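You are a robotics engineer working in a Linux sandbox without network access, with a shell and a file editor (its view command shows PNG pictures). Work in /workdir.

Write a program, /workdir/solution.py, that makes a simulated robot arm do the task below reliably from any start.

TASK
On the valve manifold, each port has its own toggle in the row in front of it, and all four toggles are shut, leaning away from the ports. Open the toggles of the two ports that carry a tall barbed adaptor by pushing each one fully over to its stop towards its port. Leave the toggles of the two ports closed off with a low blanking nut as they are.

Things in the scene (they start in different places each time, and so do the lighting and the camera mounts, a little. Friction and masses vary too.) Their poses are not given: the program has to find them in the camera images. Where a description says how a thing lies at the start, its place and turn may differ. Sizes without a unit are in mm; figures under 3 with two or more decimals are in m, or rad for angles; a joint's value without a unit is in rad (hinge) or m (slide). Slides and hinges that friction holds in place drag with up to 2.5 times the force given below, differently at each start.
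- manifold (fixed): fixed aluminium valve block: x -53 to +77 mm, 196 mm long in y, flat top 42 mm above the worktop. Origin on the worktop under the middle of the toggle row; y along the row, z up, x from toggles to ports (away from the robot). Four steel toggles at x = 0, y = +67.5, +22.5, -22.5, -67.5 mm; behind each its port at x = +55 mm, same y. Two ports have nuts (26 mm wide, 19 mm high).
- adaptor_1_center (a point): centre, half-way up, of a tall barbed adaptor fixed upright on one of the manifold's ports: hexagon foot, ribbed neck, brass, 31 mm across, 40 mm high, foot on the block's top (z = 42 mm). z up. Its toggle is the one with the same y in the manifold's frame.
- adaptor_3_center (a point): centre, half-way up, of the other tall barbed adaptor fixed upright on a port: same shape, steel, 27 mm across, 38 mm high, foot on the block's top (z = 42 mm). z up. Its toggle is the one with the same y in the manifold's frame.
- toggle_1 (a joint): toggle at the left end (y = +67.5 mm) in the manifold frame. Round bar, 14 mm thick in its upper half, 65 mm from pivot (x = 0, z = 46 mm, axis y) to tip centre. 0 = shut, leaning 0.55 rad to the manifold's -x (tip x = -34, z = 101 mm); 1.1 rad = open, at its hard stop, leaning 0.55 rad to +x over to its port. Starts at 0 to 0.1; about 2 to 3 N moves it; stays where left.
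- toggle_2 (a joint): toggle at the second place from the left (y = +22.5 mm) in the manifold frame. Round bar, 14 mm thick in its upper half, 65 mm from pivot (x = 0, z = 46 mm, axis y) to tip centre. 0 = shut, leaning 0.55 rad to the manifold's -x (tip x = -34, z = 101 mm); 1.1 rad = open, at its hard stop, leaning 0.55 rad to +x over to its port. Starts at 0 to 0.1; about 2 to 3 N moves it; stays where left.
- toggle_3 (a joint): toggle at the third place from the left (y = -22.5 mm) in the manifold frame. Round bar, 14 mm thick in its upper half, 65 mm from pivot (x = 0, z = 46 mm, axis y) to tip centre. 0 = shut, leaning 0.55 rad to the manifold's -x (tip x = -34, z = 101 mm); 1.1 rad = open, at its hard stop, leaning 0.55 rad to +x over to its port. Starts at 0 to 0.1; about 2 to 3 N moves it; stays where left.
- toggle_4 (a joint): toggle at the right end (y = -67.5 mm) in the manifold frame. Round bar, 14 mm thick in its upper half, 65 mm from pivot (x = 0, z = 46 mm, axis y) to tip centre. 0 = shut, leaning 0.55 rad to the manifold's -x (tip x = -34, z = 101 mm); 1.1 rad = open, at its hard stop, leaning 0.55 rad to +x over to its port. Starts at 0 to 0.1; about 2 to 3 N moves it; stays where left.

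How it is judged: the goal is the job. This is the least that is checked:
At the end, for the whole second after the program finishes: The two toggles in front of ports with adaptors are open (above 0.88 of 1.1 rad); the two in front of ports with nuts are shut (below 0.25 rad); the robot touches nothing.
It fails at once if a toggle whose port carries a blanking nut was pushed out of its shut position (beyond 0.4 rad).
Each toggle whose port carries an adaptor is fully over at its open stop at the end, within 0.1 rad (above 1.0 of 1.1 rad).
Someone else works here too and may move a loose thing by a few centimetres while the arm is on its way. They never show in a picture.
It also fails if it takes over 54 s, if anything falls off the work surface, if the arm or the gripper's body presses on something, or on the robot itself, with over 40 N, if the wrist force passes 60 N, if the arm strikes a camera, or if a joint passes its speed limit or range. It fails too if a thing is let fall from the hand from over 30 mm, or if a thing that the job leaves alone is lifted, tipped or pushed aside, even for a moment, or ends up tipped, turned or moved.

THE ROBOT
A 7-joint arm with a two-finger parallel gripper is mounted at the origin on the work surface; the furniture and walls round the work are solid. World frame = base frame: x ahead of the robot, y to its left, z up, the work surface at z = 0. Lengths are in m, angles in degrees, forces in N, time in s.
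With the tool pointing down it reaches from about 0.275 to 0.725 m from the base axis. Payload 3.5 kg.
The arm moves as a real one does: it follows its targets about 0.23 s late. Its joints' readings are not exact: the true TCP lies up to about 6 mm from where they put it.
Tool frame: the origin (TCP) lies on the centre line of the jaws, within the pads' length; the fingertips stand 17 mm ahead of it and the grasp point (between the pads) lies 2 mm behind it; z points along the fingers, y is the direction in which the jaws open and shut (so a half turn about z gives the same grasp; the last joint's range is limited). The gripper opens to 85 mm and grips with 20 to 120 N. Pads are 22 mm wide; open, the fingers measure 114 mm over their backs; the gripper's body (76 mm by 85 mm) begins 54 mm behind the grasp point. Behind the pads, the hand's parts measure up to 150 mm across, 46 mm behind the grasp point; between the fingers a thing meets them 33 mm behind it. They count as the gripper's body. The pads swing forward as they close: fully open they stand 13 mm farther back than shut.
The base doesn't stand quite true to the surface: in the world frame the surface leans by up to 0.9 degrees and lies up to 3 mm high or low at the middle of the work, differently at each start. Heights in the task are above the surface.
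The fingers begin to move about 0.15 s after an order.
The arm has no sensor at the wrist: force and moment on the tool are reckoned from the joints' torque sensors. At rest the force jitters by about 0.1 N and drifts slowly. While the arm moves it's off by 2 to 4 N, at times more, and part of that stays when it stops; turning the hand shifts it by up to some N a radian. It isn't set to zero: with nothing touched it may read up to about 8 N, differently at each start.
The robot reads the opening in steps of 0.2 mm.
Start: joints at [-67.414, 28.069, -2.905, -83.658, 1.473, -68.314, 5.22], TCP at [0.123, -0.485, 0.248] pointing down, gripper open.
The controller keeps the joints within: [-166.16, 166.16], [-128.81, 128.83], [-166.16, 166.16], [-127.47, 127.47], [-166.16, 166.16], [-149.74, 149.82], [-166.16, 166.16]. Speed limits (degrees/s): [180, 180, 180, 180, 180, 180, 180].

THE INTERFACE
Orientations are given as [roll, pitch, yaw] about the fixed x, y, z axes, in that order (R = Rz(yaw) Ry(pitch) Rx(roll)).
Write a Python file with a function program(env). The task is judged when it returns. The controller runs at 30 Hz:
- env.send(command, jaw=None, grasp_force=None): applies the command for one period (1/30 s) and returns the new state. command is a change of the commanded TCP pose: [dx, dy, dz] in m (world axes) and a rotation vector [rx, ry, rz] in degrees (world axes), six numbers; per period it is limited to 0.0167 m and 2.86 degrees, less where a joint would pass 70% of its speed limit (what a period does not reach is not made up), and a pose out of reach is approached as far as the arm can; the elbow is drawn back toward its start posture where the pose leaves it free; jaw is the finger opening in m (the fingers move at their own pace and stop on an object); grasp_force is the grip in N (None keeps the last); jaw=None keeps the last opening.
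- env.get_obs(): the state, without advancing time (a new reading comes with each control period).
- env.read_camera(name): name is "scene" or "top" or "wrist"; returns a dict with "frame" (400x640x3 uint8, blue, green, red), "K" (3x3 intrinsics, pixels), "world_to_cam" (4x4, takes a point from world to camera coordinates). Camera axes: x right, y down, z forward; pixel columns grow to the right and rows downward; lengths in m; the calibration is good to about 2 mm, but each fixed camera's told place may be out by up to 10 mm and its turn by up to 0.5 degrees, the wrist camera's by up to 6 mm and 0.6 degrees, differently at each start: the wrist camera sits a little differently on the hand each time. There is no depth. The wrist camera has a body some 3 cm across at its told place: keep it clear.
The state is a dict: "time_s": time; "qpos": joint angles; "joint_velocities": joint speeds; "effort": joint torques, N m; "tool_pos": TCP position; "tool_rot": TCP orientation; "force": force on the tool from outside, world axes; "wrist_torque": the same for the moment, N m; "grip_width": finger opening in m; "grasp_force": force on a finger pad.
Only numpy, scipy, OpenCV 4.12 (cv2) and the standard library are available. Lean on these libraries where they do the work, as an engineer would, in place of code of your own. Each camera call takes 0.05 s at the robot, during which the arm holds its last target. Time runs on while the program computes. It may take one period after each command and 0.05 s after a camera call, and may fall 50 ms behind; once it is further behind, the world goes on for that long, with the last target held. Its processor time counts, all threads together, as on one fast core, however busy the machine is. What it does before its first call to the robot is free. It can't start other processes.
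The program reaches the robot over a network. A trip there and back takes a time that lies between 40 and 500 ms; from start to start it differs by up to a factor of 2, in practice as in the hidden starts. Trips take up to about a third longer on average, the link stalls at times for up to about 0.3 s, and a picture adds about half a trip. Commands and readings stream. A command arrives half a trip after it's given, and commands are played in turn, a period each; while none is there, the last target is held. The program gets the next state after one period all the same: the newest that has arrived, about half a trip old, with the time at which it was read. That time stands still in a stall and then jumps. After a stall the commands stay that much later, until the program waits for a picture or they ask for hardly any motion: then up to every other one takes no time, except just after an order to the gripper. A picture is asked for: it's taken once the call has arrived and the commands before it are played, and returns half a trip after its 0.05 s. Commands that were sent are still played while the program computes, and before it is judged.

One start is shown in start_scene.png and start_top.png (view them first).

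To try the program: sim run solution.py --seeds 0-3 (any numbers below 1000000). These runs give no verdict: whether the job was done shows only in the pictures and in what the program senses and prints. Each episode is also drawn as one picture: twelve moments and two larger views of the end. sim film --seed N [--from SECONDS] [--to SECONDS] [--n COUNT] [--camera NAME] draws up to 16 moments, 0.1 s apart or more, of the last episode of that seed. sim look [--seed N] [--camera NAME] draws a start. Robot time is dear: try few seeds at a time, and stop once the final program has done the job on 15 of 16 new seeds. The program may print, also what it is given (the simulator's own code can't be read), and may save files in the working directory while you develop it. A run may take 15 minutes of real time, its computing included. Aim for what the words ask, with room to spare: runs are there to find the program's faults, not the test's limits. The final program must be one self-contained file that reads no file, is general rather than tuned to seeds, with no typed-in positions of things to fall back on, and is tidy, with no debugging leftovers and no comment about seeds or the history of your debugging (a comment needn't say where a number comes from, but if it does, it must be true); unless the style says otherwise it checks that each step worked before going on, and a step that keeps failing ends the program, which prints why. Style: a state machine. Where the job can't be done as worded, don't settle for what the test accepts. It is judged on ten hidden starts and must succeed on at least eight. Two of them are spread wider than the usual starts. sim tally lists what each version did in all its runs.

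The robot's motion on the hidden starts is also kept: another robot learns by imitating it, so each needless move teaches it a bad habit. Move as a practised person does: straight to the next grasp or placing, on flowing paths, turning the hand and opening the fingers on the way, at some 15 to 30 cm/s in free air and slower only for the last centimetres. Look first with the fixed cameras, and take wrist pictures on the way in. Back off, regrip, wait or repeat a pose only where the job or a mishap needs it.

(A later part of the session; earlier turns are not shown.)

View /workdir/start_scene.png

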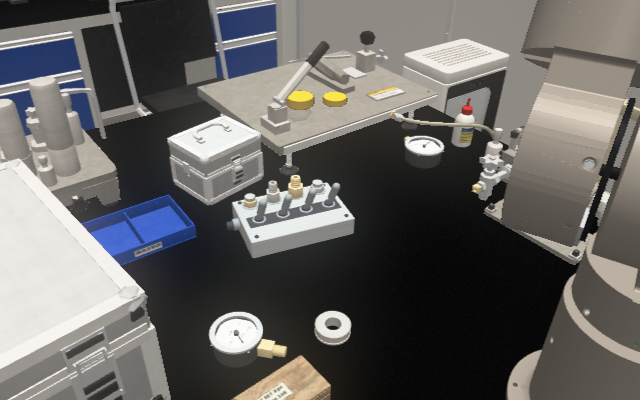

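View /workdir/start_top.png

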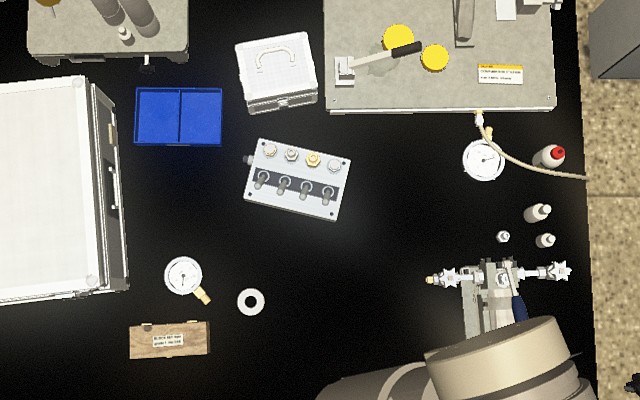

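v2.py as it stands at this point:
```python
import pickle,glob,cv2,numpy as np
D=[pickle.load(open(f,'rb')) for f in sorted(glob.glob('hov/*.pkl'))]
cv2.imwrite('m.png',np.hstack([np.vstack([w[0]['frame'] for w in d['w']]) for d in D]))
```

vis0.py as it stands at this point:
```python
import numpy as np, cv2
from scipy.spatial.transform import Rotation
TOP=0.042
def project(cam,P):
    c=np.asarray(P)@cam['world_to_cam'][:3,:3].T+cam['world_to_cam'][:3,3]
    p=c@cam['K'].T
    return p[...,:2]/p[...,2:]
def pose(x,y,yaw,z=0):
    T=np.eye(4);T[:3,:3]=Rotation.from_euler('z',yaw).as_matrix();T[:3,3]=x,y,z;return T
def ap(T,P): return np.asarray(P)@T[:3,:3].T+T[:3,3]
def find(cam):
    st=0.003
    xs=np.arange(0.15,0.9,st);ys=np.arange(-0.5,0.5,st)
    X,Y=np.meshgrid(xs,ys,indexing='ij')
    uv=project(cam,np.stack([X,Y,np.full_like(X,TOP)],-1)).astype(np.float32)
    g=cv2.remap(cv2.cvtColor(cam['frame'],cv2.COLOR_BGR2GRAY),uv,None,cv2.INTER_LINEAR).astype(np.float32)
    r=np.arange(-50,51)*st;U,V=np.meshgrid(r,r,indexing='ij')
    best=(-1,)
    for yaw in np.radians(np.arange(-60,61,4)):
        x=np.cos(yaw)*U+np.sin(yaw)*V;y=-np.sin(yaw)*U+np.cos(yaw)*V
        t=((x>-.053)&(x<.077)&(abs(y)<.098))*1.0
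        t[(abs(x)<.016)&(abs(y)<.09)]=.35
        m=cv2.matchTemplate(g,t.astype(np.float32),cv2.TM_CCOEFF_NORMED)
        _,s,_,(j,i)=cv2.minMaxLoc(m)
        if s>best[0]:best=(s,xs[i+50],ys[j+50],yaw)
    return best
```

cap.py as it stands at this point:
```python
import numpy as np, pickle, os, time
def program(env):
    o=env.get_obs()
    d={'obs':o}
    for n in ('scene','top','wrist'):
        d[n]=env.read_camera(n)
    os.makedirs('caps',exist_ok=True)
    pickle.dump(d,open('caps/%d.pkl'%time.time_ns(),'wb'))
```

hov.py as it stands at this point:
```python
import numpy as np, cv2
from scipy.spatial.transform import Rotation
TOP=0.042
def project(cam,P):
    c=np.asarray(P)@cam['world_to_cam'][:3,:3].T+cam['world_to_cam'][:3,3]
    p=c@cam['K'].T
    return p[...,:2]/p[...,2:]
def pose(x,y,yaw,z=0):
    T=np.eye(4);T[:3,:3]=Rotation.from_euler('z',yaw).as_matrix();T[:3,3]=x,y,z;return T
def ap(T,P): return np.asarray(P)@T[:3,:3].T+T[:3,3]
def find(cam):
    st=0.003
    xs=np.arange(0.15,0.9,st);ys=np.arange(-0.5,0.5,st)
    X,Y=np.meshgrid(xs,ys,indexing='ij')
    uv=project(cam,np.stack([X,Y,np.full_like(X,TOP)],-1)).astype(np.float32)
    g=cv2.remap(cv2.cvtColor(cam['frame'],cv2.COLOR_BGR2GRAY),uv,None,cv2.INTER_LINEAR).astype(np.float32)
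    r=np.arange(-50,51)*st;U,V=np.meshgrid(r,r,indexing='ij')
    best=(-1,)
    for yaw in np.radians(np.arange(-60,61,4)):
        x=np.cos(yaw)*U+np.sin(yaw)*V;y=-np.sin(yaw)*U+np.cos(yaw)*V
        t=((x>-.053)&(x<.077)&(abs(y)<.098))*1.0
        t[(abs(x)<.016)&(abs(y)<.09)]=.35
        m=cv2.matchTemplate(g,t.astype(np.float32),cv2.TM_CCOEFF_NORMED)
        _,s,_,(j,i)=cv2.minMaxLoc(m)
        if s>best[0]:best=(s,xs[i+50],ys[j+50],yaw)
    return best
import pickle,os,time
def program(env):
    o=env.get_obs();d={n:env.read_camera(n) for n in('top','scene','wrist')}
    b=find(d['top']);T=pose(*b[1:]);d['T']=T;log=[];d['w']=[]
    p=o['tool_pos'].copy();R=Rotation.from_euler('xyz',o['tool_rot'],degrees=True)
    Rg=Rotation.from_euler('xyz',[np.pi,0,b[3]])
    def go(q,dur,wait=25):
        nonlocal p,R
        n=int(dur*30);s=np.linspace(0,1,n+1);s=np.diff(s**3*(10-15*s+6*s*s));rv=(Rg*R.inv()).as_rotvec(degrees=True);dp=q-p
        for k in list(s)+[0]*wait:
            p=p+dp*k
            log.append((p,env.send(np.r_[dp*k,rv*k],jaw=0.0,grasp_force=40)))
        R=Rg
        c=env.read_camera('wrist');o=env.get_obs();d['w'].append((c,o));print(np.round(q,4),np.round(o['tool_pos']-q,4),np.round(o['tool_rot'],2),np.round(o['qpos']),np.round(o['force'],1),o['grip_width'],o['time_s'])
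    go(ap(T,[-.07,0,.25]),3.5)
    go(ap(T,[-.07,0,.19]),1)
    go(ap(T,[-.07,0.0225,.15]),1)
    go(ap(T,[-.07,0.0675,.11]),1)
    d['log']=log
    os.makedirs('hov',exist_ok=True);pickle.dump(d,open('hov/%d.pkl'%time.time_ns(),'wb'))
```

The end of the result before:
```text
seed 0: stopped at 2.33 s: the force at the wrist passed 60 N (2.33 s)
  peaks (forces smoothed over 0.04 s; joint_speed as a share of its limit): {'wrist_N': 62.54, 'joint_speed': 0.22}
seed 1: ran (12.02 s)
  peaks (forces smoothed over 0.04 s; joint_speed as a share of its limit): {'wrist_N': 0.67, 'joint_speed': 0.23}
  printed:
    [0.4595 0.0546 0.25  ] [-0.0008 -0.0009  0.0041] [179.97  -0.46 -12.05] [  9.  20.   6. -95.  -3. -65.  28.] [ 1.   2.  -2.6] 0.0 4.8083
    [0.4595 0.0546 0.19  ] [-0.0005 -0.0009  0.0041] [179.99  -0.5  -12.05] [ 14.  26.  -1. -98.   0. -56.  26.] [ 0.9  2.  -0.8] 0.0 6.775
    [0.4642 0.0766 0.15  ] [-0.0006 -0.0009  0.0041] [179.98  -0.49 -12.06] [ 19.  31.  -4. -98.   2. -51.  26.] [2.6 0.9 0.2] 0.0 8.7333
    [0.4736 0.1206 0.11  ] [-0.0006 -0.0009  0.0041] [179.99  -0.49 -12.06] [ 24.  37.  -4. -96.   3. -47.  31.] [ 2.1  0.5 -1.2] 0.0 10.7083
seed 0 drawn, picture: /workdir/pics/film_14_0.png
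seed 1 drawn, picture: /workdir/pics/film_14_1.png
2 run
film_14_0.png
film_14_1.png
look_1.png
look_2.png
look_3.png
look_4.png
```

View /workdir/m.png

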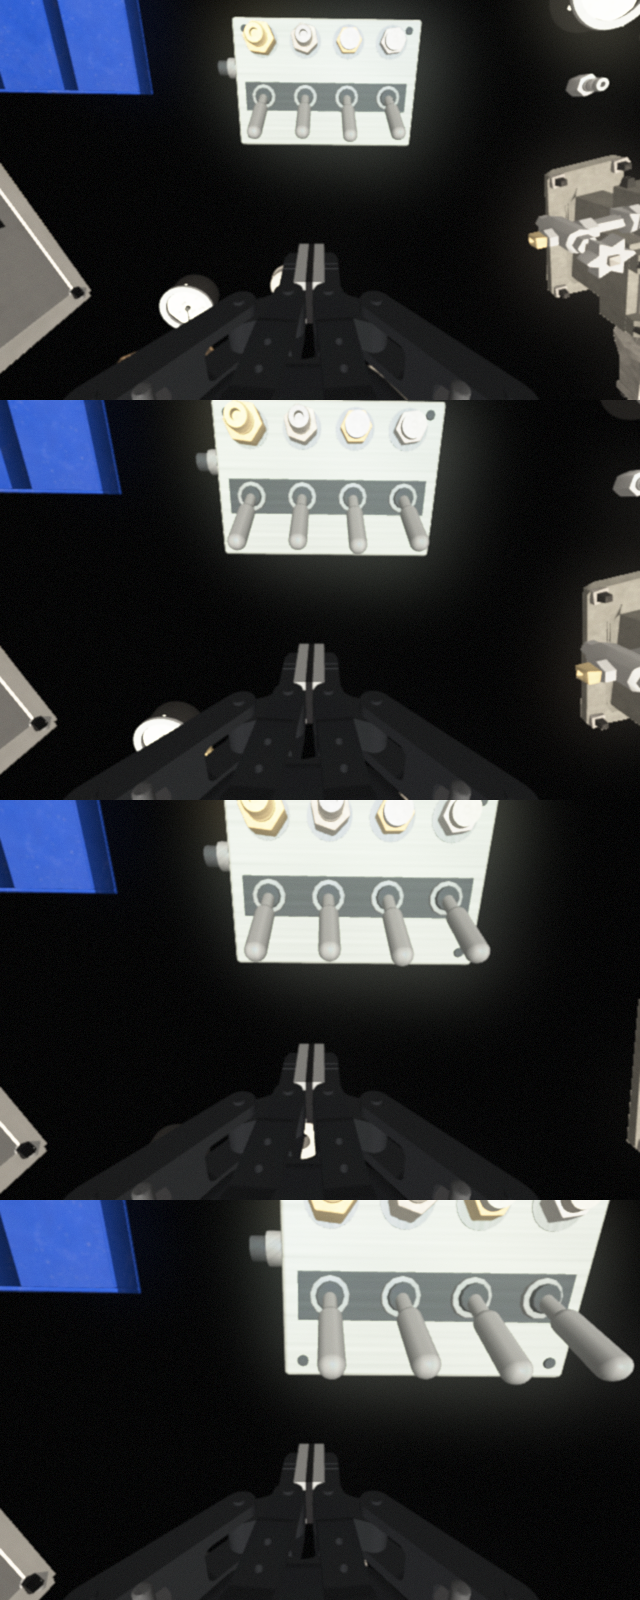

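```bash
cd /workdir; sim film --seed 0 --from 1.2 --to 2.33 --n 6 --camera top; sim film --seed 0 --from 1.2 --to 2.33 --n 6 --camera wrist; ls pics
```

View /workdir/pics/film_14_0.png

```text
picture: /workdir/pics/part_0_0.png
picture: /workdir/pics/part_1_0.png
film_14_0.png
film_14_1.png
look_1.png
look_2.png
look_3.png
look_4.png
part_0_0.png
part_1_0.png
```

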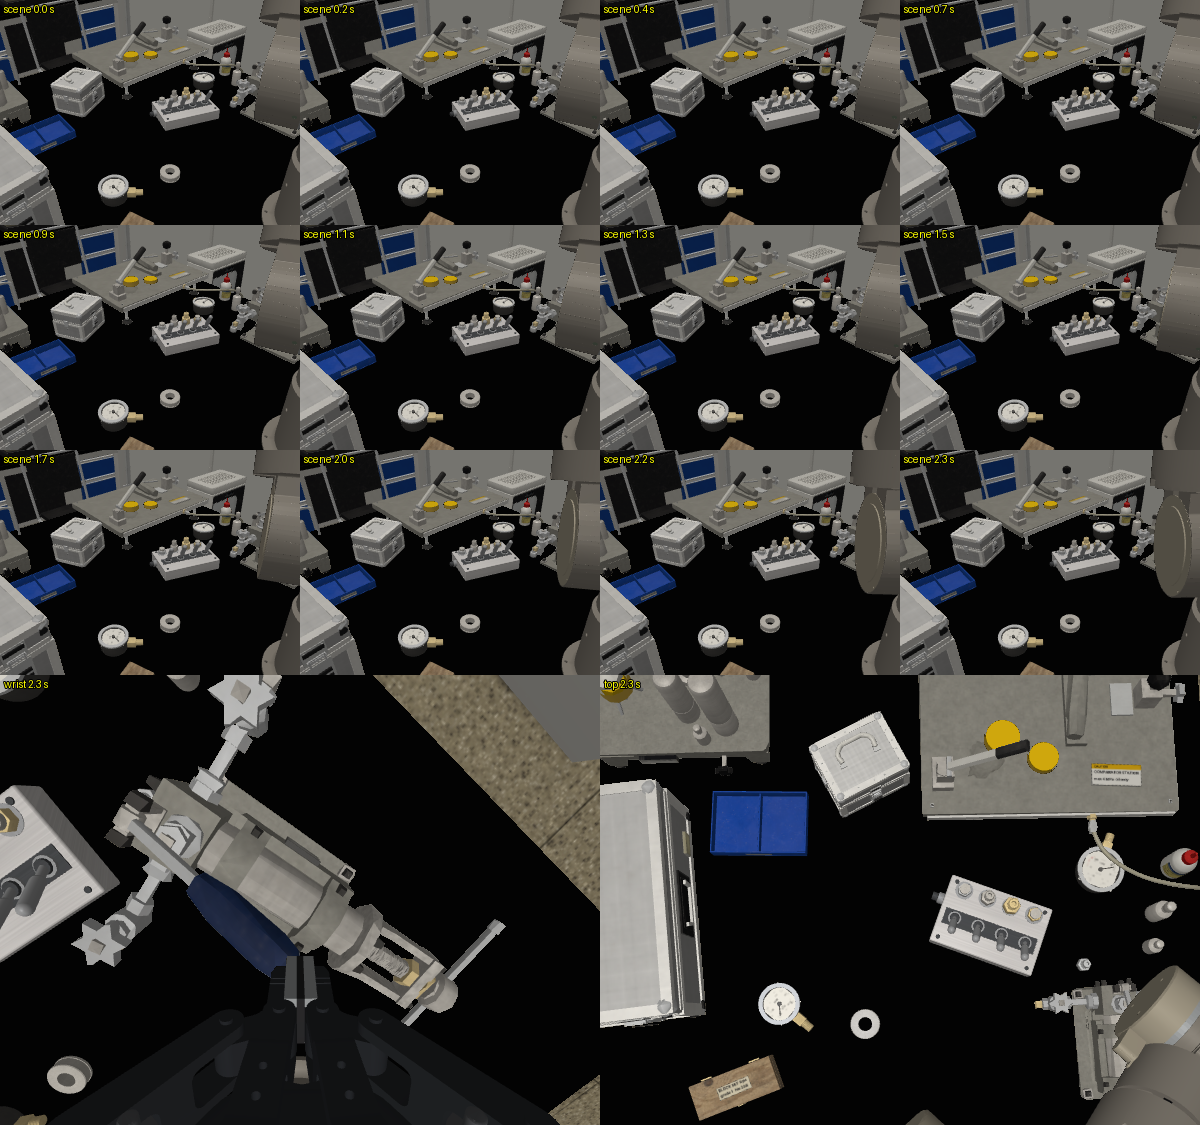

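```bash
cd /workdir; python3 - <<'E'
s=open('hov.py').read()
a=s.index("    go(ap(T,[-.07,0,.25])");b=s.index("    d['log']")
s=s[:a]+"""    Rf=Rg;Rg=R
    go(np.array([.14,-.45,.38]),1.2,15)
    Rg=Rotation.from_euler('xyz',[np.pi,0,-.9])
    go(np.array([.2,-.33,.38]),1.2,15)
    go(np.array([.26,-.22,.38]),1,15)
    Rg=Rf
    go(ap(T,[-.04,0,.26]),1.5,15)
    go(ap(T,[-.04,0,.2]),1,15)
    go(ap(T,[-.04,0,.16]),1,15)
"""+s[b:]
open('hov2.py','w').write(s.replace("'hov","'hov2"))
E
sim run hov2.py --seeds 0
cat > v2.py <<'E'
import pickle,glob,cv2,numpy as np
d=pickle.load(open(sorted(glob.glob('hov2/*.pkl'))[-1],'rb'))
w=[w[0]['frame'] for w in d['w']]
cv2.imwrite('m.png',np.vstack([np.hstack(w[i:i+2]) for i in (0,2,4)]))
E
python3 v2.py
```

View /workdir/m.png

```text
seed 0: ran (12.37 s)
  peaks (forces smoothed over 0.04 s; joint_speed as a share of its limit): {'wrist_N': 1.15, 'joint_speed': 0.19}
  printed:
    [ 0.14 -0.45  0.38] [-0.     -0.0037  0.0058] [ 1.800e+02  3.000e-02 -7.575e+01] [-66.  20.  -1. -71.   0. -89.   9.] [ 3.1  4.8 -9. ] 0.0 2.1833
    [ 0.2  -0.33  0.38] [-0.0009 -0.0034  0.0059] [179.95  -0.77 -51.66] [-49.   7.  -2. -88.   0. -84.   1.] [-2.6  3.9 -6.9] 0.0 4.0083
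    [ 0.26 -0.22  0.38] [-0.0004 -0.0037  0.0058] [-180.     -0.78  -51.66] [-30.   1.  -1. -95.  -0. -84.  21.] [-1.9  2.8 -6.4] 0.0 5.625
    [ 0.4514 -0.0723  0.26  ] [ 0.0001 -0.0041  0.0062] [179.98  -0.86 -20.07] [ -7.  18.   6. -94.  -2. -67.  20.] [-4.2  1.5 -7.3] 0.0 7.75
    [ 0.4514 -0.0723  0.2   ] [-0.0003 -0.0037  0.0059] [179.99  -0.78 -20.06] [ -2.  24.  -1. -98.  -0. -57.  18.] [-5.1  1.5 -5.5] 0.0 9.3667
    [ 0.4514 -0.0723  0.16  ] [-0.0007 -0.0037  0.0057] [179.98  -0.75 -20.07] [   0.   28.   -4. -100.    2.  -51.   16.] [-5.   2.1 -5.5] 0.0 11.0583
seed 0 drawn, picture: /workdir/pics/film_15_0.png
1 run
```

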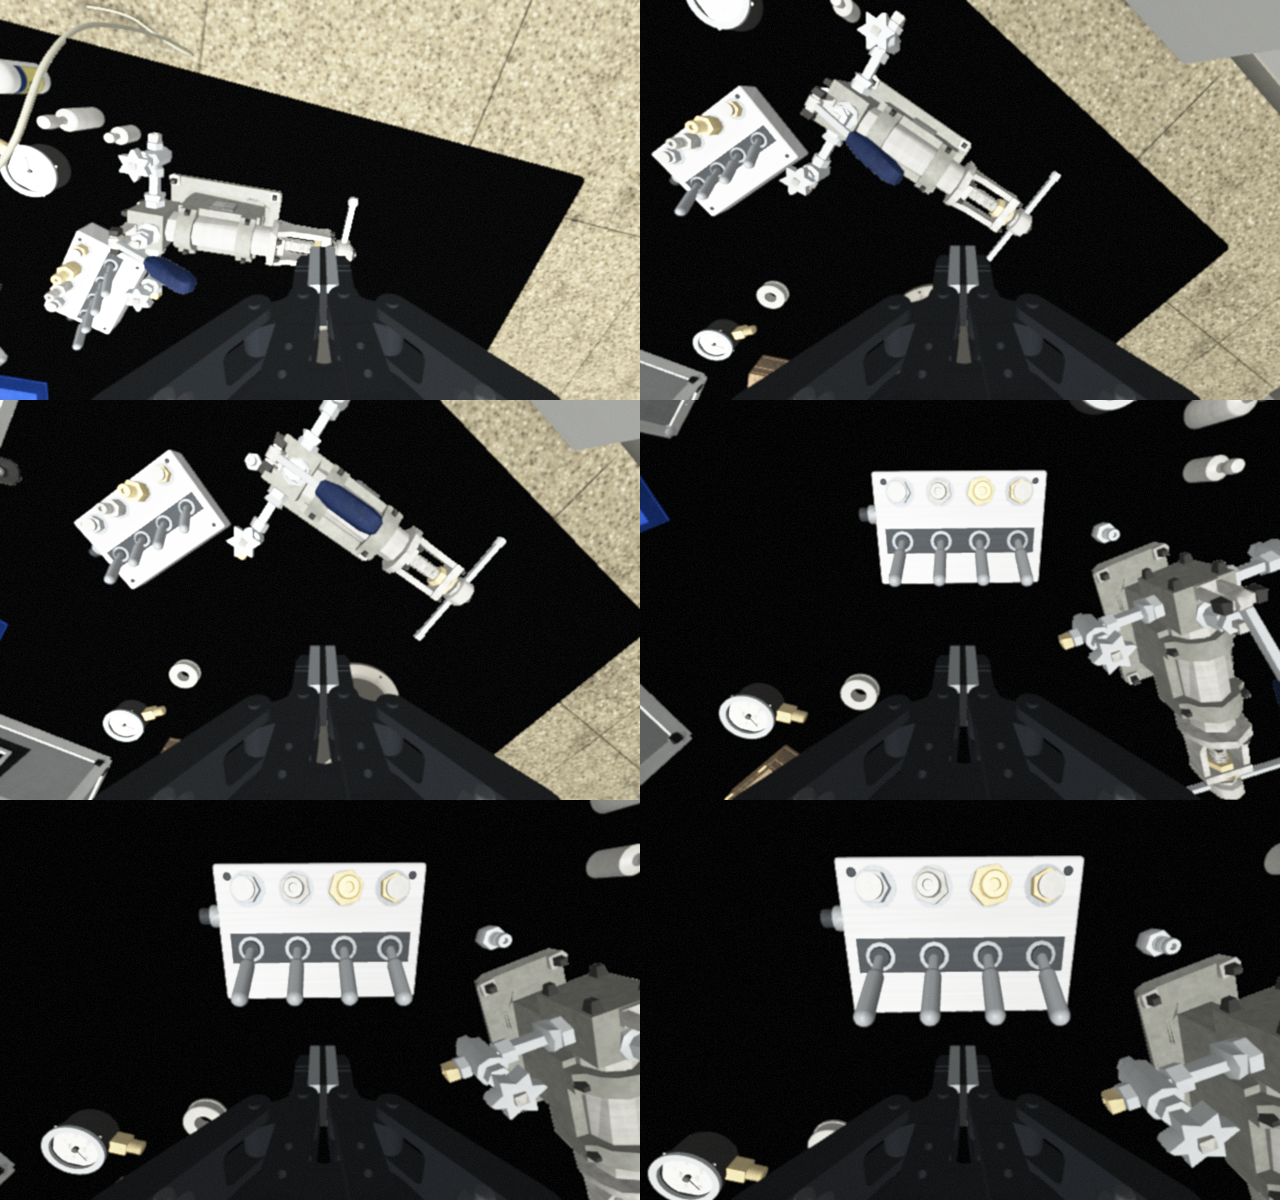

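```bash
cd /workdir; cat > v3.py <<'E'
import pickle,glob,cv2,numpy as np
np.set_printoptions(precision=4,suppress=True,linewidth=150)
d=pickle.load(open(sorted(glob.glob('hov2/*.pkl'))[-1],'rb'))
def tri(i,a,j,b):
    P=[d['w'][k][0]['K']@d['w'][k][0]['world_to_cam'][:3] for k in(i,j)]
    X=cv2.triangulatePoints(P[0],P[1],np.array(a,float),np.array(b,float)).ravel();return X[:3]/X[3]
print('handle end',tri(1,(257,179),2,(376,126)),tri(0,(191,285),2,(376,126)))
print('handle start',tri(1,(210,136),2,(319,85)))
print('star',tri(1,(157,180),2,(241,142)),tri(4,(518,297),5,(565,342)))
print('star2',tri(0,(131,164),1,(242,30)))
print('top',tri(1,(205,112),2,(295,70)))
print('bar',tri(1,(416,176),2,(501,141)),tri(1,(351,258),2,(419,236)))
print(d['T'])
for p,o in d['log'][:110:2]: print(o['time_s'],p,o['tool_pos'],o['tool_rot'],o['force'],o['grip_width'])
E
python3 v3.py
```

```text
handle end [ 0.2535 -0.3008  0.238 ] [ 0.2535 -0.301   0.2367]
handle start [ 0.3189 -0.2971  0.2056]
star [ 0.357  -0.1843  0.146 ] [ 0.3574 -0.1893  0.1653]
star2 [ 0.3575 -0.4025  0.1776]
top [ 0.3555 -0.2947  0.1332]
bar [ 0.0737 -0.4012  0.1024] [ 0.0361 -0.2165  0.0569]
[[ 0.9397  0.342   0.      0.489 ]
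 [-0.342   0.9397 -0.     -0.086 ]
 [-0.      0.      1.      0.    ]
 [ 0.      0.      0.      1.    ]]
0.3833 [ 0.123  -0.4808  0.2423] [ 0.123  -0.4809  0.2423] [-180.        0.8205  -75.6814] [ 2.2895  2.8123 -5.7051] 0.085324
0.4583 [ 0.1231 -0.4807  0.2429] [ 0.123  -0.4809  0.2423] [-179.9997    0.8198  -75.6804] [ 2.1879  2.5995 -5.645 ] 0.085324
0.525 [ 0.1234 -0.4802  0.2452] [ 0.123  -0.4808  0.2423] [-179.9994    0.8223  -75.6799] [ 2.2269  2.6986 -5.8696] 0.085324
0.5917 [ 0.1239 -0.4792  0.2496] [ 0.123  -0.4809  0.2423] [179.9998   0.8172 -75.682 ] [ 2.208   2.8283 -6.0288] 0.080842
0.6583 [ 0.1248 -0.4776  0.2565] [ 0.123  -0.4807  0.2425] [-179.9924    0.8346  -75.6777] [ 2.379   2.7956 -6.4347] 0.072044
0.7167 [ 0.1259 -0.4756  0.2657] [ 0.123  -0.4808  0.2447] [-179.9787    0.7602  -75.7235] [ 2.2349  3.621  -7.8917] 0.06391
0.7917 [ 0.1273 -0.473   0.277 ] [ 0.1236 -0.4811  0.25  ] [-179.945     0.5375  -75.7764] [ 2.0947  4.541  -7.4577] 0.052788
0.85 [ 0.1289 -0.4701  0.29  ] [ 0.1242 -0.4808  0.2556] [-179.9605    0.3834  -75.7736] [ 2.905   3.8324 -6.6256] 0.04399
0.925 [ 0.1306 -0.467   0.304 ] [ 0.1249 -0.4802  0.2638] [-179.9813    0.1665  -75.786 ] [ 2.8218  3.2683 -7.4239] 0.032203999999999997
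0.9917 [ 0.1324 -0.4638  0.3183] [ 0.1254 -0.4786  0.2714] [179.9955   0.1508 -75.832 ] [ 3.6258  3.9731 -8.3443] 0.02158
1.0583 [ 0.1341 -0.4607  0.3322] [ 0.1261 -0.4765  0.2811] [179.9734   0.1578 -75.8743] [ 2.1766  3.7103 -7.7215] 0.010956
1.125 [ 0.1357 -0.4578  0.3452] [ 0.1277 -0.4741  0.2925] [179.9793   0.1454 -75.864 ] [ 2.3148  3.7359 -8.1062] 0.001162
1.1917 [ 0.1371 -0.4553  0.3565] [ 0.1295 -0.4715  0.3052] [179.9909   0.1053 -75.8481] [ 2.4129  4.4387 -7.5349] 0.0
1.25 [ 0.1382 -0.4532  0.3657] [ 0.131  -0.4691  0.317 ] [179.9968   0.0629 -75.8408] [ 2.3331  2.5788 -6.7006] 0.0
1.325 [ 0.1391 -0.4517  0.3726] [ 0.1329 -0.466   0.3321] [-179.9951    0.0065  -75.8324] [ 1.4561  3.6279 -6.4113] 0.0
1.3917 [ 0.1396 -0.4507  0.377 ] [ 0.1345 -0.4633  0.3449] [-179.988    -0.0415  -75.8245] [ 2.1586  4.7818 -8.6927] 0.0
1.45 [ 0.1399 -0.4502  0.3793] [ 0.1357 -0.4612  0.355 ] [-179.9829   -0.0793  -75.8184] [ 2.5704  4.0828 -7.07  ] 0.0
1.525 [ 0.14 -0.45  0.38] [ 0.1371 -0.4588  0.366 ] [-179.9781   -0.118   -75.8128] [ 2.2436  3.7539 -6.0771] 0.0
1.5833 [ 0.14 -0.45  0.38] [ 0.1379 -0.4572  0.3728] [-179.9763   -0.1384  -75.8114] [ 2.1619  4.1754 -6.6989] 0.0
1.6583 [ 0.14 -0.45  0.38] [ 0.1387 -0.4558  0.3789] [-179.9803   -0.1462  -75.8024] [ 3.276   4.7788 -7.7331] 0.0
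1.7167 [ 0.14 -0.45  0.38] [ 0.1392 -0.4551  0.3817] [-179.9831   -0.1033  -75.7849] [ 2.4401  4.3736 -7.7217] 0.0
1.7917 [ 0.14 -0.45  0.38] [ 0.1395 -0.4543  0.3834] [-179.991    -0.0188  -75.7729] [ 2.8811  4.4807 -8.2581] 0.0
1.85 [ 0.14 -0.45  0.38] [ 0.1396 -0.454   0.3841] [179.9998   0.0342 -75.7718] [ 3.1061  4.0968 -8.1756] 0.0
1.925 [ 0.14 -0.45  0.38] [ 0.1397 -0.4538  0.3847] [179.9934   0.0624 -75.7708] [ 3.3802  4.1977 -8.5303] 0.0
1.9917 [ 0.14 -0.45  0.38] [ 0.1398 -0.4537  0.3851] [179.9927   0.0599 -75.7677] [ 3.4338  4.552  -8.5387] 0.0
2.0583 [ 0.14 -0.45  0.38] [ 0.1399 -0.4537  0.3854] [179.994    0.0494 -75.7635] [ 3.2537  4.6279 -8.7624] 0.0
2.25 [ 0.1401 -0.4498  0.38  ] [ 0.14   -0.4537  0.3858] [179.998    0.025  -75.7512] [ 2.8258  4.8542 -9.0683] 0.0
2.3167 [ 0.1407 -0.4486  0.38  ] [ 0.1401 -0.4537  0.3859] [179.9991   0.0195 -75.7485] [ 2.8344  4.8865 -9.0353] 0.0
2.3833 [ 0.1421 -0.4457  0.38  ] [ 0.1401 -0.4537  0.3859] [179.9993   0.0157 -75.7444] [ 2.7688  4.8382 -9.2303] 0.0
2.45 [ 0.1446 -0.4408  0.38  ] [ 0.1402 -0.4537  0.3861] [-179.9991   -0.      -75.7257] [ 2.6043  4.8376 -9.1422] 0.0
2.5167 [ 0.1481 -0.4338  0.38  ] [ 0.1408 -0.4533  0.3867] [-179.9906   -0.0653  -75.5765] [ 2.8221  3.6797 -8.9042] 0.0
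2.5833 [ 0.1526 -0.4248  0.38  ] [ 0.1417 -0.4513  0.3869] [-179.9934   -0.0685  -75.1655] [ 2.9596  3.7161 -7.5687] 0.0
2.65 [ 0.1579 -0.4142  0.38  ] [ 0.1435 -0.4478  0.3864] [-179.9877   -0.065   -74.4438] [ 2.5642  2.7655 -7.5195] 0.0
2.7083 [ 0.1638 -0.4024  0.38  ] [ 0.1458 -0.4432  0.3861] [-179.9825   -0.0626  -73.5265] [ 1.3667  2.4009 -7.7721] 0.0
2.775 [ 0.17 -0.39  0.38] [ 0.1495 -0.4362  0.3861] [-179.9683   -0.1     -72.1408] [ 0.4656  3.1834 -6.9301] 0.0
2.8417 [ 0.1762 -0.3776  0.38  ] [ 0.1539 -0.4276  0.3863] [-179.9468   -0.1771  -70.438 ] [ 0.4371  2.1256 -6.8282] 0.0
2.9167 [ 0.1821 -0.3658  0.38  ] [ 0.1596 -0.4164  0.3867] [-179.9378   -0.2821  -68.2178] [ 1.2042  3.5468 -6.7489] 0.0
2.9833 [ 0.1874 -0.3552  0.38  ] [ 0.1648 -0.4054  0.387 ] [-179.954    -0.3845  -66.0564] [ 0.1104  3.8436 -6.9311] 0.0
3.0417 [ 0.1919 -0.3462  0.38  ] [ 0.1697 -0.3952  0.3872] [-179.9531   -0.4775  -64.0606] [ 0.993   4.5365 -6.4673] 0.0
3.1167 [ 0.1954 -0.3392  0.38  ] [ 0.1764 -0.3821  0.3875] [-179.942    -0.5955  -61.4381] [ 0.1322  3.3933 -7.2552] 0.0
3.1833 [ 0.1979 -0.3343  0.38  ] [ 0.1819 -0.371   0.3876] [-179.9411   -0.698   -59.2242] [-0.5389  2.6762 -6.4429] 0.0
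3.2417 [ 0.1993 -0.3314  0.38  ] [ 0.1863 -0.3621  0.3877] [-179.9444   -0.7803  -57.457 ] [-0.5208  3.2234 -5.7408] 0.0
3.3083 [ 0.1999 -0.3302  0.38  ] [ 0.1905 -0.3533  0.3878] [-179.9513   -0.8622  -55.7036] [-1.3828  3.4675 -7.3437] 0.0
3.3833 [ 0.2  -0.33  0.38] [ 0.1943 -0.3457  0.3877] [-179.9657   -0.9252  -54.1456] [-1.1487  3.3801 -6.1247] 0.0
3.45 [ 0.2  -0.33  0.38] [ 0.1967 -0.341   0.3873] [-179.9765   -0.9187  -53.1468] [-2.8148  3.5293 -6.0573] 0.0
3.5083 [ 0.2  -0.33  0.38] [ 0.1986 -0.3381  0.3869] [-179.9783   -0.8932  -52.4988] [-2.7616  4.6765 -6.0951] 0.0
3.575 [ 0.2  -0.33  0.38] [ 0.1999 -0.3362  0.3865] [-179.9902   -0.8571  -52.0432] [-2.7969  4.446  -6.6444] 0.0
3.6417 [ 0.2  -0.33  0.38] [ 0.1999 -0.3354  0.3862] [179.9782  -0.8285 -51.8728] [-2.5495  3.3847 -7.2472] 0.0
3.7167 [ 0.2  -0.33  0.38] [ 0.1996 -0.3349  0.3862] [179.9458  -0.8257 -51.7868] [-2.4907  3.6122 -7.3458] 0.0
3.775 [ 0.2  -0.33  0.38] [ 0.1995 -0.3347  0.3863] [179.9224  -0.8445 -51.7394] [-2.4115  3.3993 -7.2258] 0.0
3.85 [ 0.2  -0.33  0.38] [ 0.1992 -0.3343  0.3864] [179.8954  -0.8424 -51.6948] [-2.3822  3.1223 -7.0493] 0.0
4.0417 [ 0.2  -0.33  0.38] [ 0.1992 -0.3334  0.3858] [179.9578  -0.7663 -51.6542] [-2.5561  3.9513 -6.7573] 0.0
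4.1083 [ 0.2005 -0.3291  0.38  ] [ 0.1995 -0.3335  0.3859] [179.9662  -0.7829 -51.6478] [-2.5235  4.0669 -6.6304] 0.0
4.175 [ 0.2021 -0.3261  0.38  ] [ 0.1997 -0.3336  0.386 ] [179.9739  -0.7977 -51.6402] [-2.4574  4.2341 -6.6879] 0.0
4.2333 [ 0.2052 -0.3205  0.38  ] [ 0.1999 -0.3336  0.386 ] [179.9794  -0.8005 -51.628 ] [-2.2168  3.96   -6.6777] 0.0
```

```bash
cd /workdir; cat >> v3.py <<'E'
print('----')
print('star',tri(2,(241,142),5,(567,345)),tri(1,(157,181),5,(567,345)),tri(1,(157,181),3,(476,256)))
print('brass',tri(2,(241,156),5,(470,302)),tri(3,(424,241),5,(470,302)))
E
python3 v3.py | tail -2; time (for s in $(seq 100 139); do sim look --seed $s --camera top >/dev/null; done); ls pics | wc -l
cat > v4.py <<'E'
import pickle,glob,re
from vis0 import *
d=pickle.load(open(sorted(glob.glob('caps/*.pkl'))[3],'rb'))
fs=sorted(glob.glob('pics/look_*.png'),key=lambda f:int(re.findall(r'\d+',f)[0]))[4:]
for i,f in enumerate(fs):
    c=dict(d['top']);c['frame']=cv2.imread(f);b=find(c);print(100+i,np.round(b,3),round(np.hypot(b[1],b[2]),3))
E
python3 v4.py
```

```text
star [ 0.3548 -0.1902  0.1653] [ 0.3513 -0.1925  0.1624] [ 0.3515 -0.1919  0.1614]
brass [ 0.3513 -0.1596  0.1128] [ 0.3531 -0.16    0.1139]
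49
100 [ 0.932  0.501 -0.062  0.   ] 0.505
101 [0.918 0.411 0.109 0.   ] 0.425
102 [ 0.96   0.435 -0.026 -0.14 ] 0.436
103 [ 0.963  0.498  0.01  -0.349] 0.498
104 [ 0.946  0.492  0.067 -0.14 ] 0.497
105 [ 0.858  0.576 -0.005  0.   ] 0.576
106 [ 0.955  0.483 -0.017 -0.07 ] 0.483
107 [ 0.955  0.48   0.046 -0.209] 0.482
108 [0.926 0.447 0.151 0.14 ] 0.472
109 [ 0.948  0.414  0.1   -0.349] 0.426
110 [ 0.765  0.555 -0.092  0.209] 0.563
111 [ 0.95   0.423 -0.002  0.279] 0.423
112 [ 0.953  0.483 -0.026  0.209] 0.484
113 [ 0.944  0.438 -0.005  0.   ] 0.438
114 [ 0.776  0.567 -0.128  0.14 ] 0.581
115 [ 0.938  0.477 -0.05  -0.209] 0.48
116 [ 0.858  0.474 -0.107  0.279] 0.486
117 [ 0.901  0.432  0.091 -0.209] 0.441
118 [ 0.962  0.492  0.07  -0.209] 0.497
119 [ 0.952  0.516 -0.017  0.   ] 0.516
120 [ 0.809  0.567 -0.098  0.   ] 0.575
121 [ 0.93   0.54   0.106 -0.279] 0.55
122 [0.94  0.471 0.1   0.07 ] 0.481
123 [ 0.9    0.48  -0.086 -0.209] 0.488
124 [0.918 0.447 0.115 0.209] 0.462
125 [0.934 0.552 0.019 0.279] 0.552
126 [0.879 0.465 0.205 0.349] 0.508
127 [ 0.904  0.555 -0.062  0.279] 0.558
128 [0.938 0.54  0.151 0.209] 0.561
129 [ 0.936  0.477 -0.089  0.209] 0.485
130 [ 0.951  0.504  0.079 -0.279] 0.51
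131 [ 0.933  0.456 -0.053 -0.209] 0.459
132 [ 0.798  0.588  0.019 -0.14 ] 0.588
133 [0.929 0.396 0.091 0.279] 0.406
134 [0.94  0.471 0.01  0.209] 0.471
135 [0.94  0.549 0.073 0.279] 0.554
136 [ 0.918  0.444  0.058 -0.14 ] 0.448
137 [ 0.856  0.483  0.136 -0.279] 0.502
138 [ 0.944  0.459 -0.038  0.279] 0.461
139 [ 0.948  0.507 -0.062 -0.07 ] 0.511

real	1m23.886s
user	0m0.995s
sys	0m0.219s
```

```bash
cd /workdir; cat > v5.py <<'E'
import pickle,glob
from vis0 import *
a=pickle.load(open(sorted(glob.glob('hov/*.pkl'))[-1],'rb'));b=pickle.load(open(sorted(glob.glob('hov2/*.pkl'))[-1],'rb'))
out=[]
for c,o in (a['w'][1],b['w'][4],b['w'][0]):
    T=np.eye(4);T[:3,:3]=Rotation.from_euler('xyz',o['tool_rot'],degrees=True).as_matrix();T[:3,3]=o['tool_pos']
    print(c['K'].ravel(),np.linalg.inv(c['world_to_cam']@T)[:3,3])
    im=cv2.resize(c['frame'][230:310,285:345],None,fx=10,fy=10,interpolation=cv2.INTER_CUBIC)
    im=(255*(im/255.)**.6).astype(np.uint8)
    for y in(-.007,0,.007):
        for z in(.017,-.0205):
            p=project(c,ap(T,[.011,y,z]));print(p);cv2.circle(im,tuple(((p-[285,230]+.5)*10).astype(int)),3,(0,0,255),-1)
    out.append(im)
cv2.imwrite('m.png',np.hstack(out))
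E
python3 v5.py; sim run cap.py --seeds 105,110,114,116,120,126,132,137 | tail -1
```

View /workdir/m.png

```text
[287.78563457   0.         322.10707823   0.         287.78563457
 193.73519646   0.           0.           1.        ] [ 0.08391387  0.00163198 -0.12611676]
[306.40696714 233.79432497]
[301.94488702 273.80049684]
[319.07014229 233.7893086 ]
[318.23786568 273.79326614]
[331.7329354  233.78429238]
[334.53021192 273.78603573]
[287.78563457   0.         322.10707823   0.         287.78563457
 193.73519646   0.           0.           1.        ] [ 0.08366632  0.00170421 -0.12591464]
[306.22186279 233.3920004 ]
[301.70951565 273.40985308]
[318.90581163 233.38585142]
[318.03596954 273.40091219]
[331.58925513 233.37970269]
[334.36158618 273.39197177]
[287.78563457   0.         322.10707823   0.         287.78563457
 193.73519646   0.           0.           1.        ] [ 0.08399123  0.00165326 -0.12597608]
[306.39288801 234.0607967 ]
[301.9151093  274.17267988]
[319.06468679 234.05519648]
[318.22249428 274.1649507 ]
[331.73622916 234.04959637]
[334.52945461 274.15722171]
8 run
```

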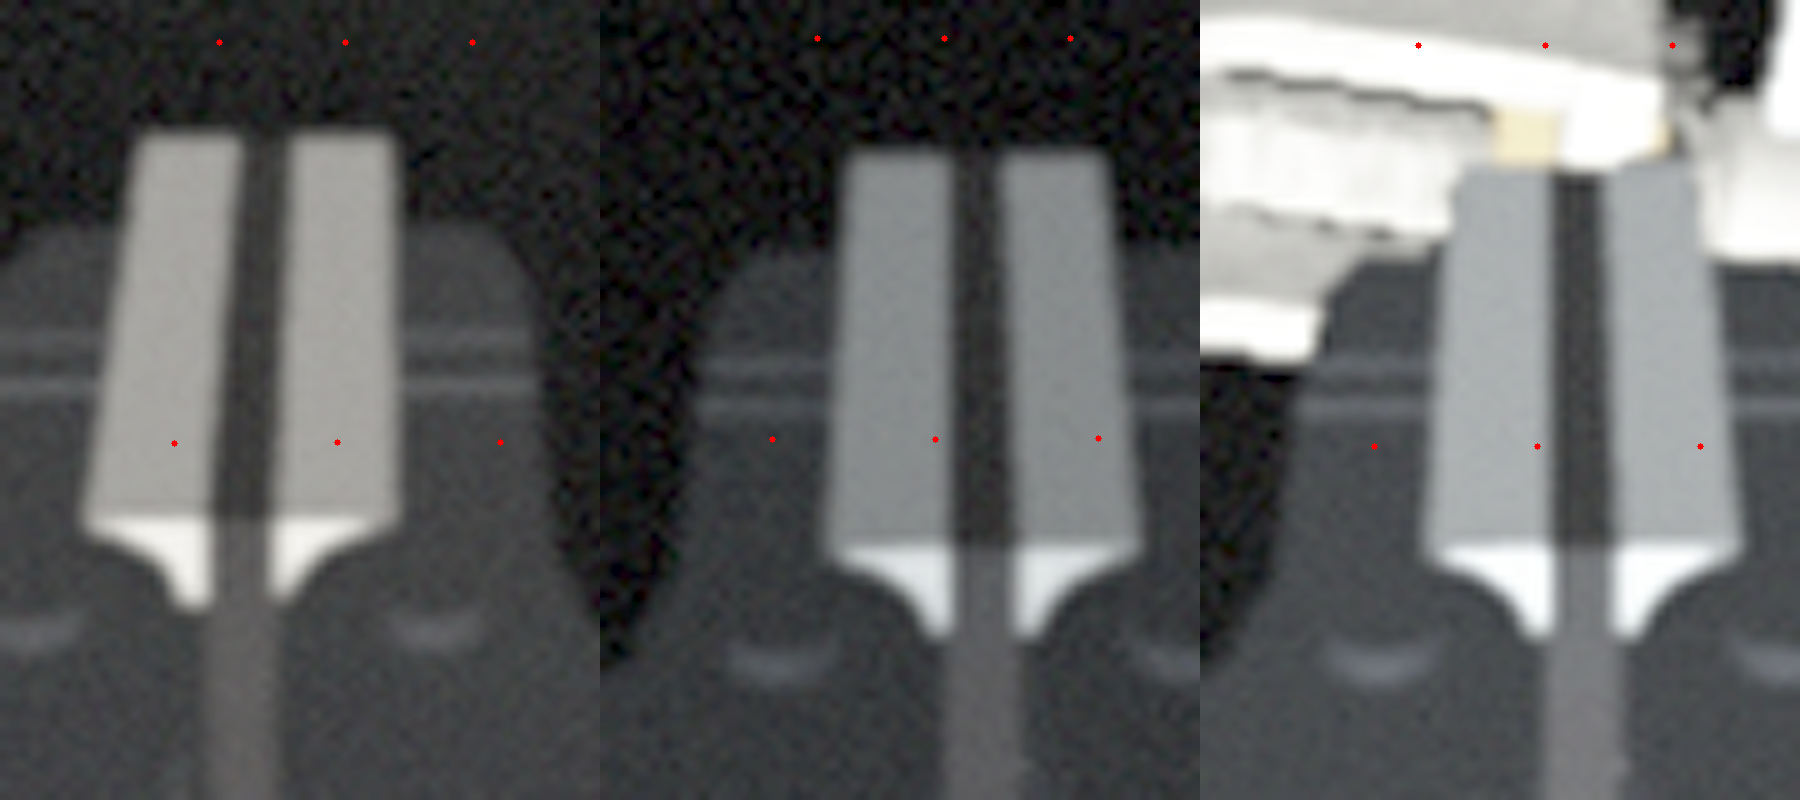

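```bash
cd /workdir; cat > v6.py <<'E'
import pickle,glob
from vis0 import *
D=[pickle.load(open(f,'rb')) for f in sorted(glob.glob('caps/*.pkl'))]
g=lambda d:cv2.cvtColor(d['wrist']['frame'],cv2.COLOR_BGR2GRAY)
t=g(D[0])[250:320,398:460];S=[]
for d in D:
    m=cv2.matchTemplate(g(d)[220:350,368:490],t,cv2.TM_CCOEFF_NORMED);_,s,_,l=cv2.minMaxLoc(m);S.append(np.array(l)-30);print(round(s,2),S[-1])
print(np.mean(S,0),np.std(S,0))
out=[]
for d in D[12:]:
    b=find(d['top']);print(np.round(b,3))
    T=pose(*b[1:]);row=[]
    for n in('top','scene'):
        c=project(d[n],ap(T,[.012,0,.05]))
        row.append(cv2.resize(cv2.getRectSubPix(d[n]['frame'],(160,120),tuple(map(float,np.round(c)+.5))),None,fx=3,fy=3,interpolation=cv2.INTER_CUBIC))
    out.append(np.hstack(row))
cv2.imwrite('m.png',np.vstack([np.hstack(out[i:i+2]) for i in range(0,8,2)]))
E
python3 v6.py
```

View /workdir/m.png

```text
1.0 [0 0]
0.97 [-6  0]
0.95 [-15  -3]
0.99 [-3 -6]
0.93 [-10 -20]
0.99 [ 3 -2]
0.93 [ -5 -22]
0.96 [-9 -7]
0.95 [-10  -3]
0.97 [ 1 -6]
0.93 [-18  -7]
0.97 [-5 -2]
0.98 [-4  3]
0.95 [-10 -10]
0.94 [-15 -21]
0.96 [  8 -10]
0.94 [-15 -14]
0.98 [ 2 -7]
0.95 [-12  -7]
0.94 [ -1 -22]
[-6.2 -8.3] [6.8745909  7.51731335]
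[ 0.775  0.57  -0.095  0.209]
[ 0.777  0.567 -0.131  0.14 ]
[ 0.822  0.498 -0.113  0.279]
[0.851 0.585 0.022 0.   ]
[ 0.801  0.567 -0.125  0.   ]
[ 0.795  0.597  0.001 -0.07 ]
[0.878 0.465 0.187 0.349]
[ 0.858  0.471  0.145 -0.279]
```

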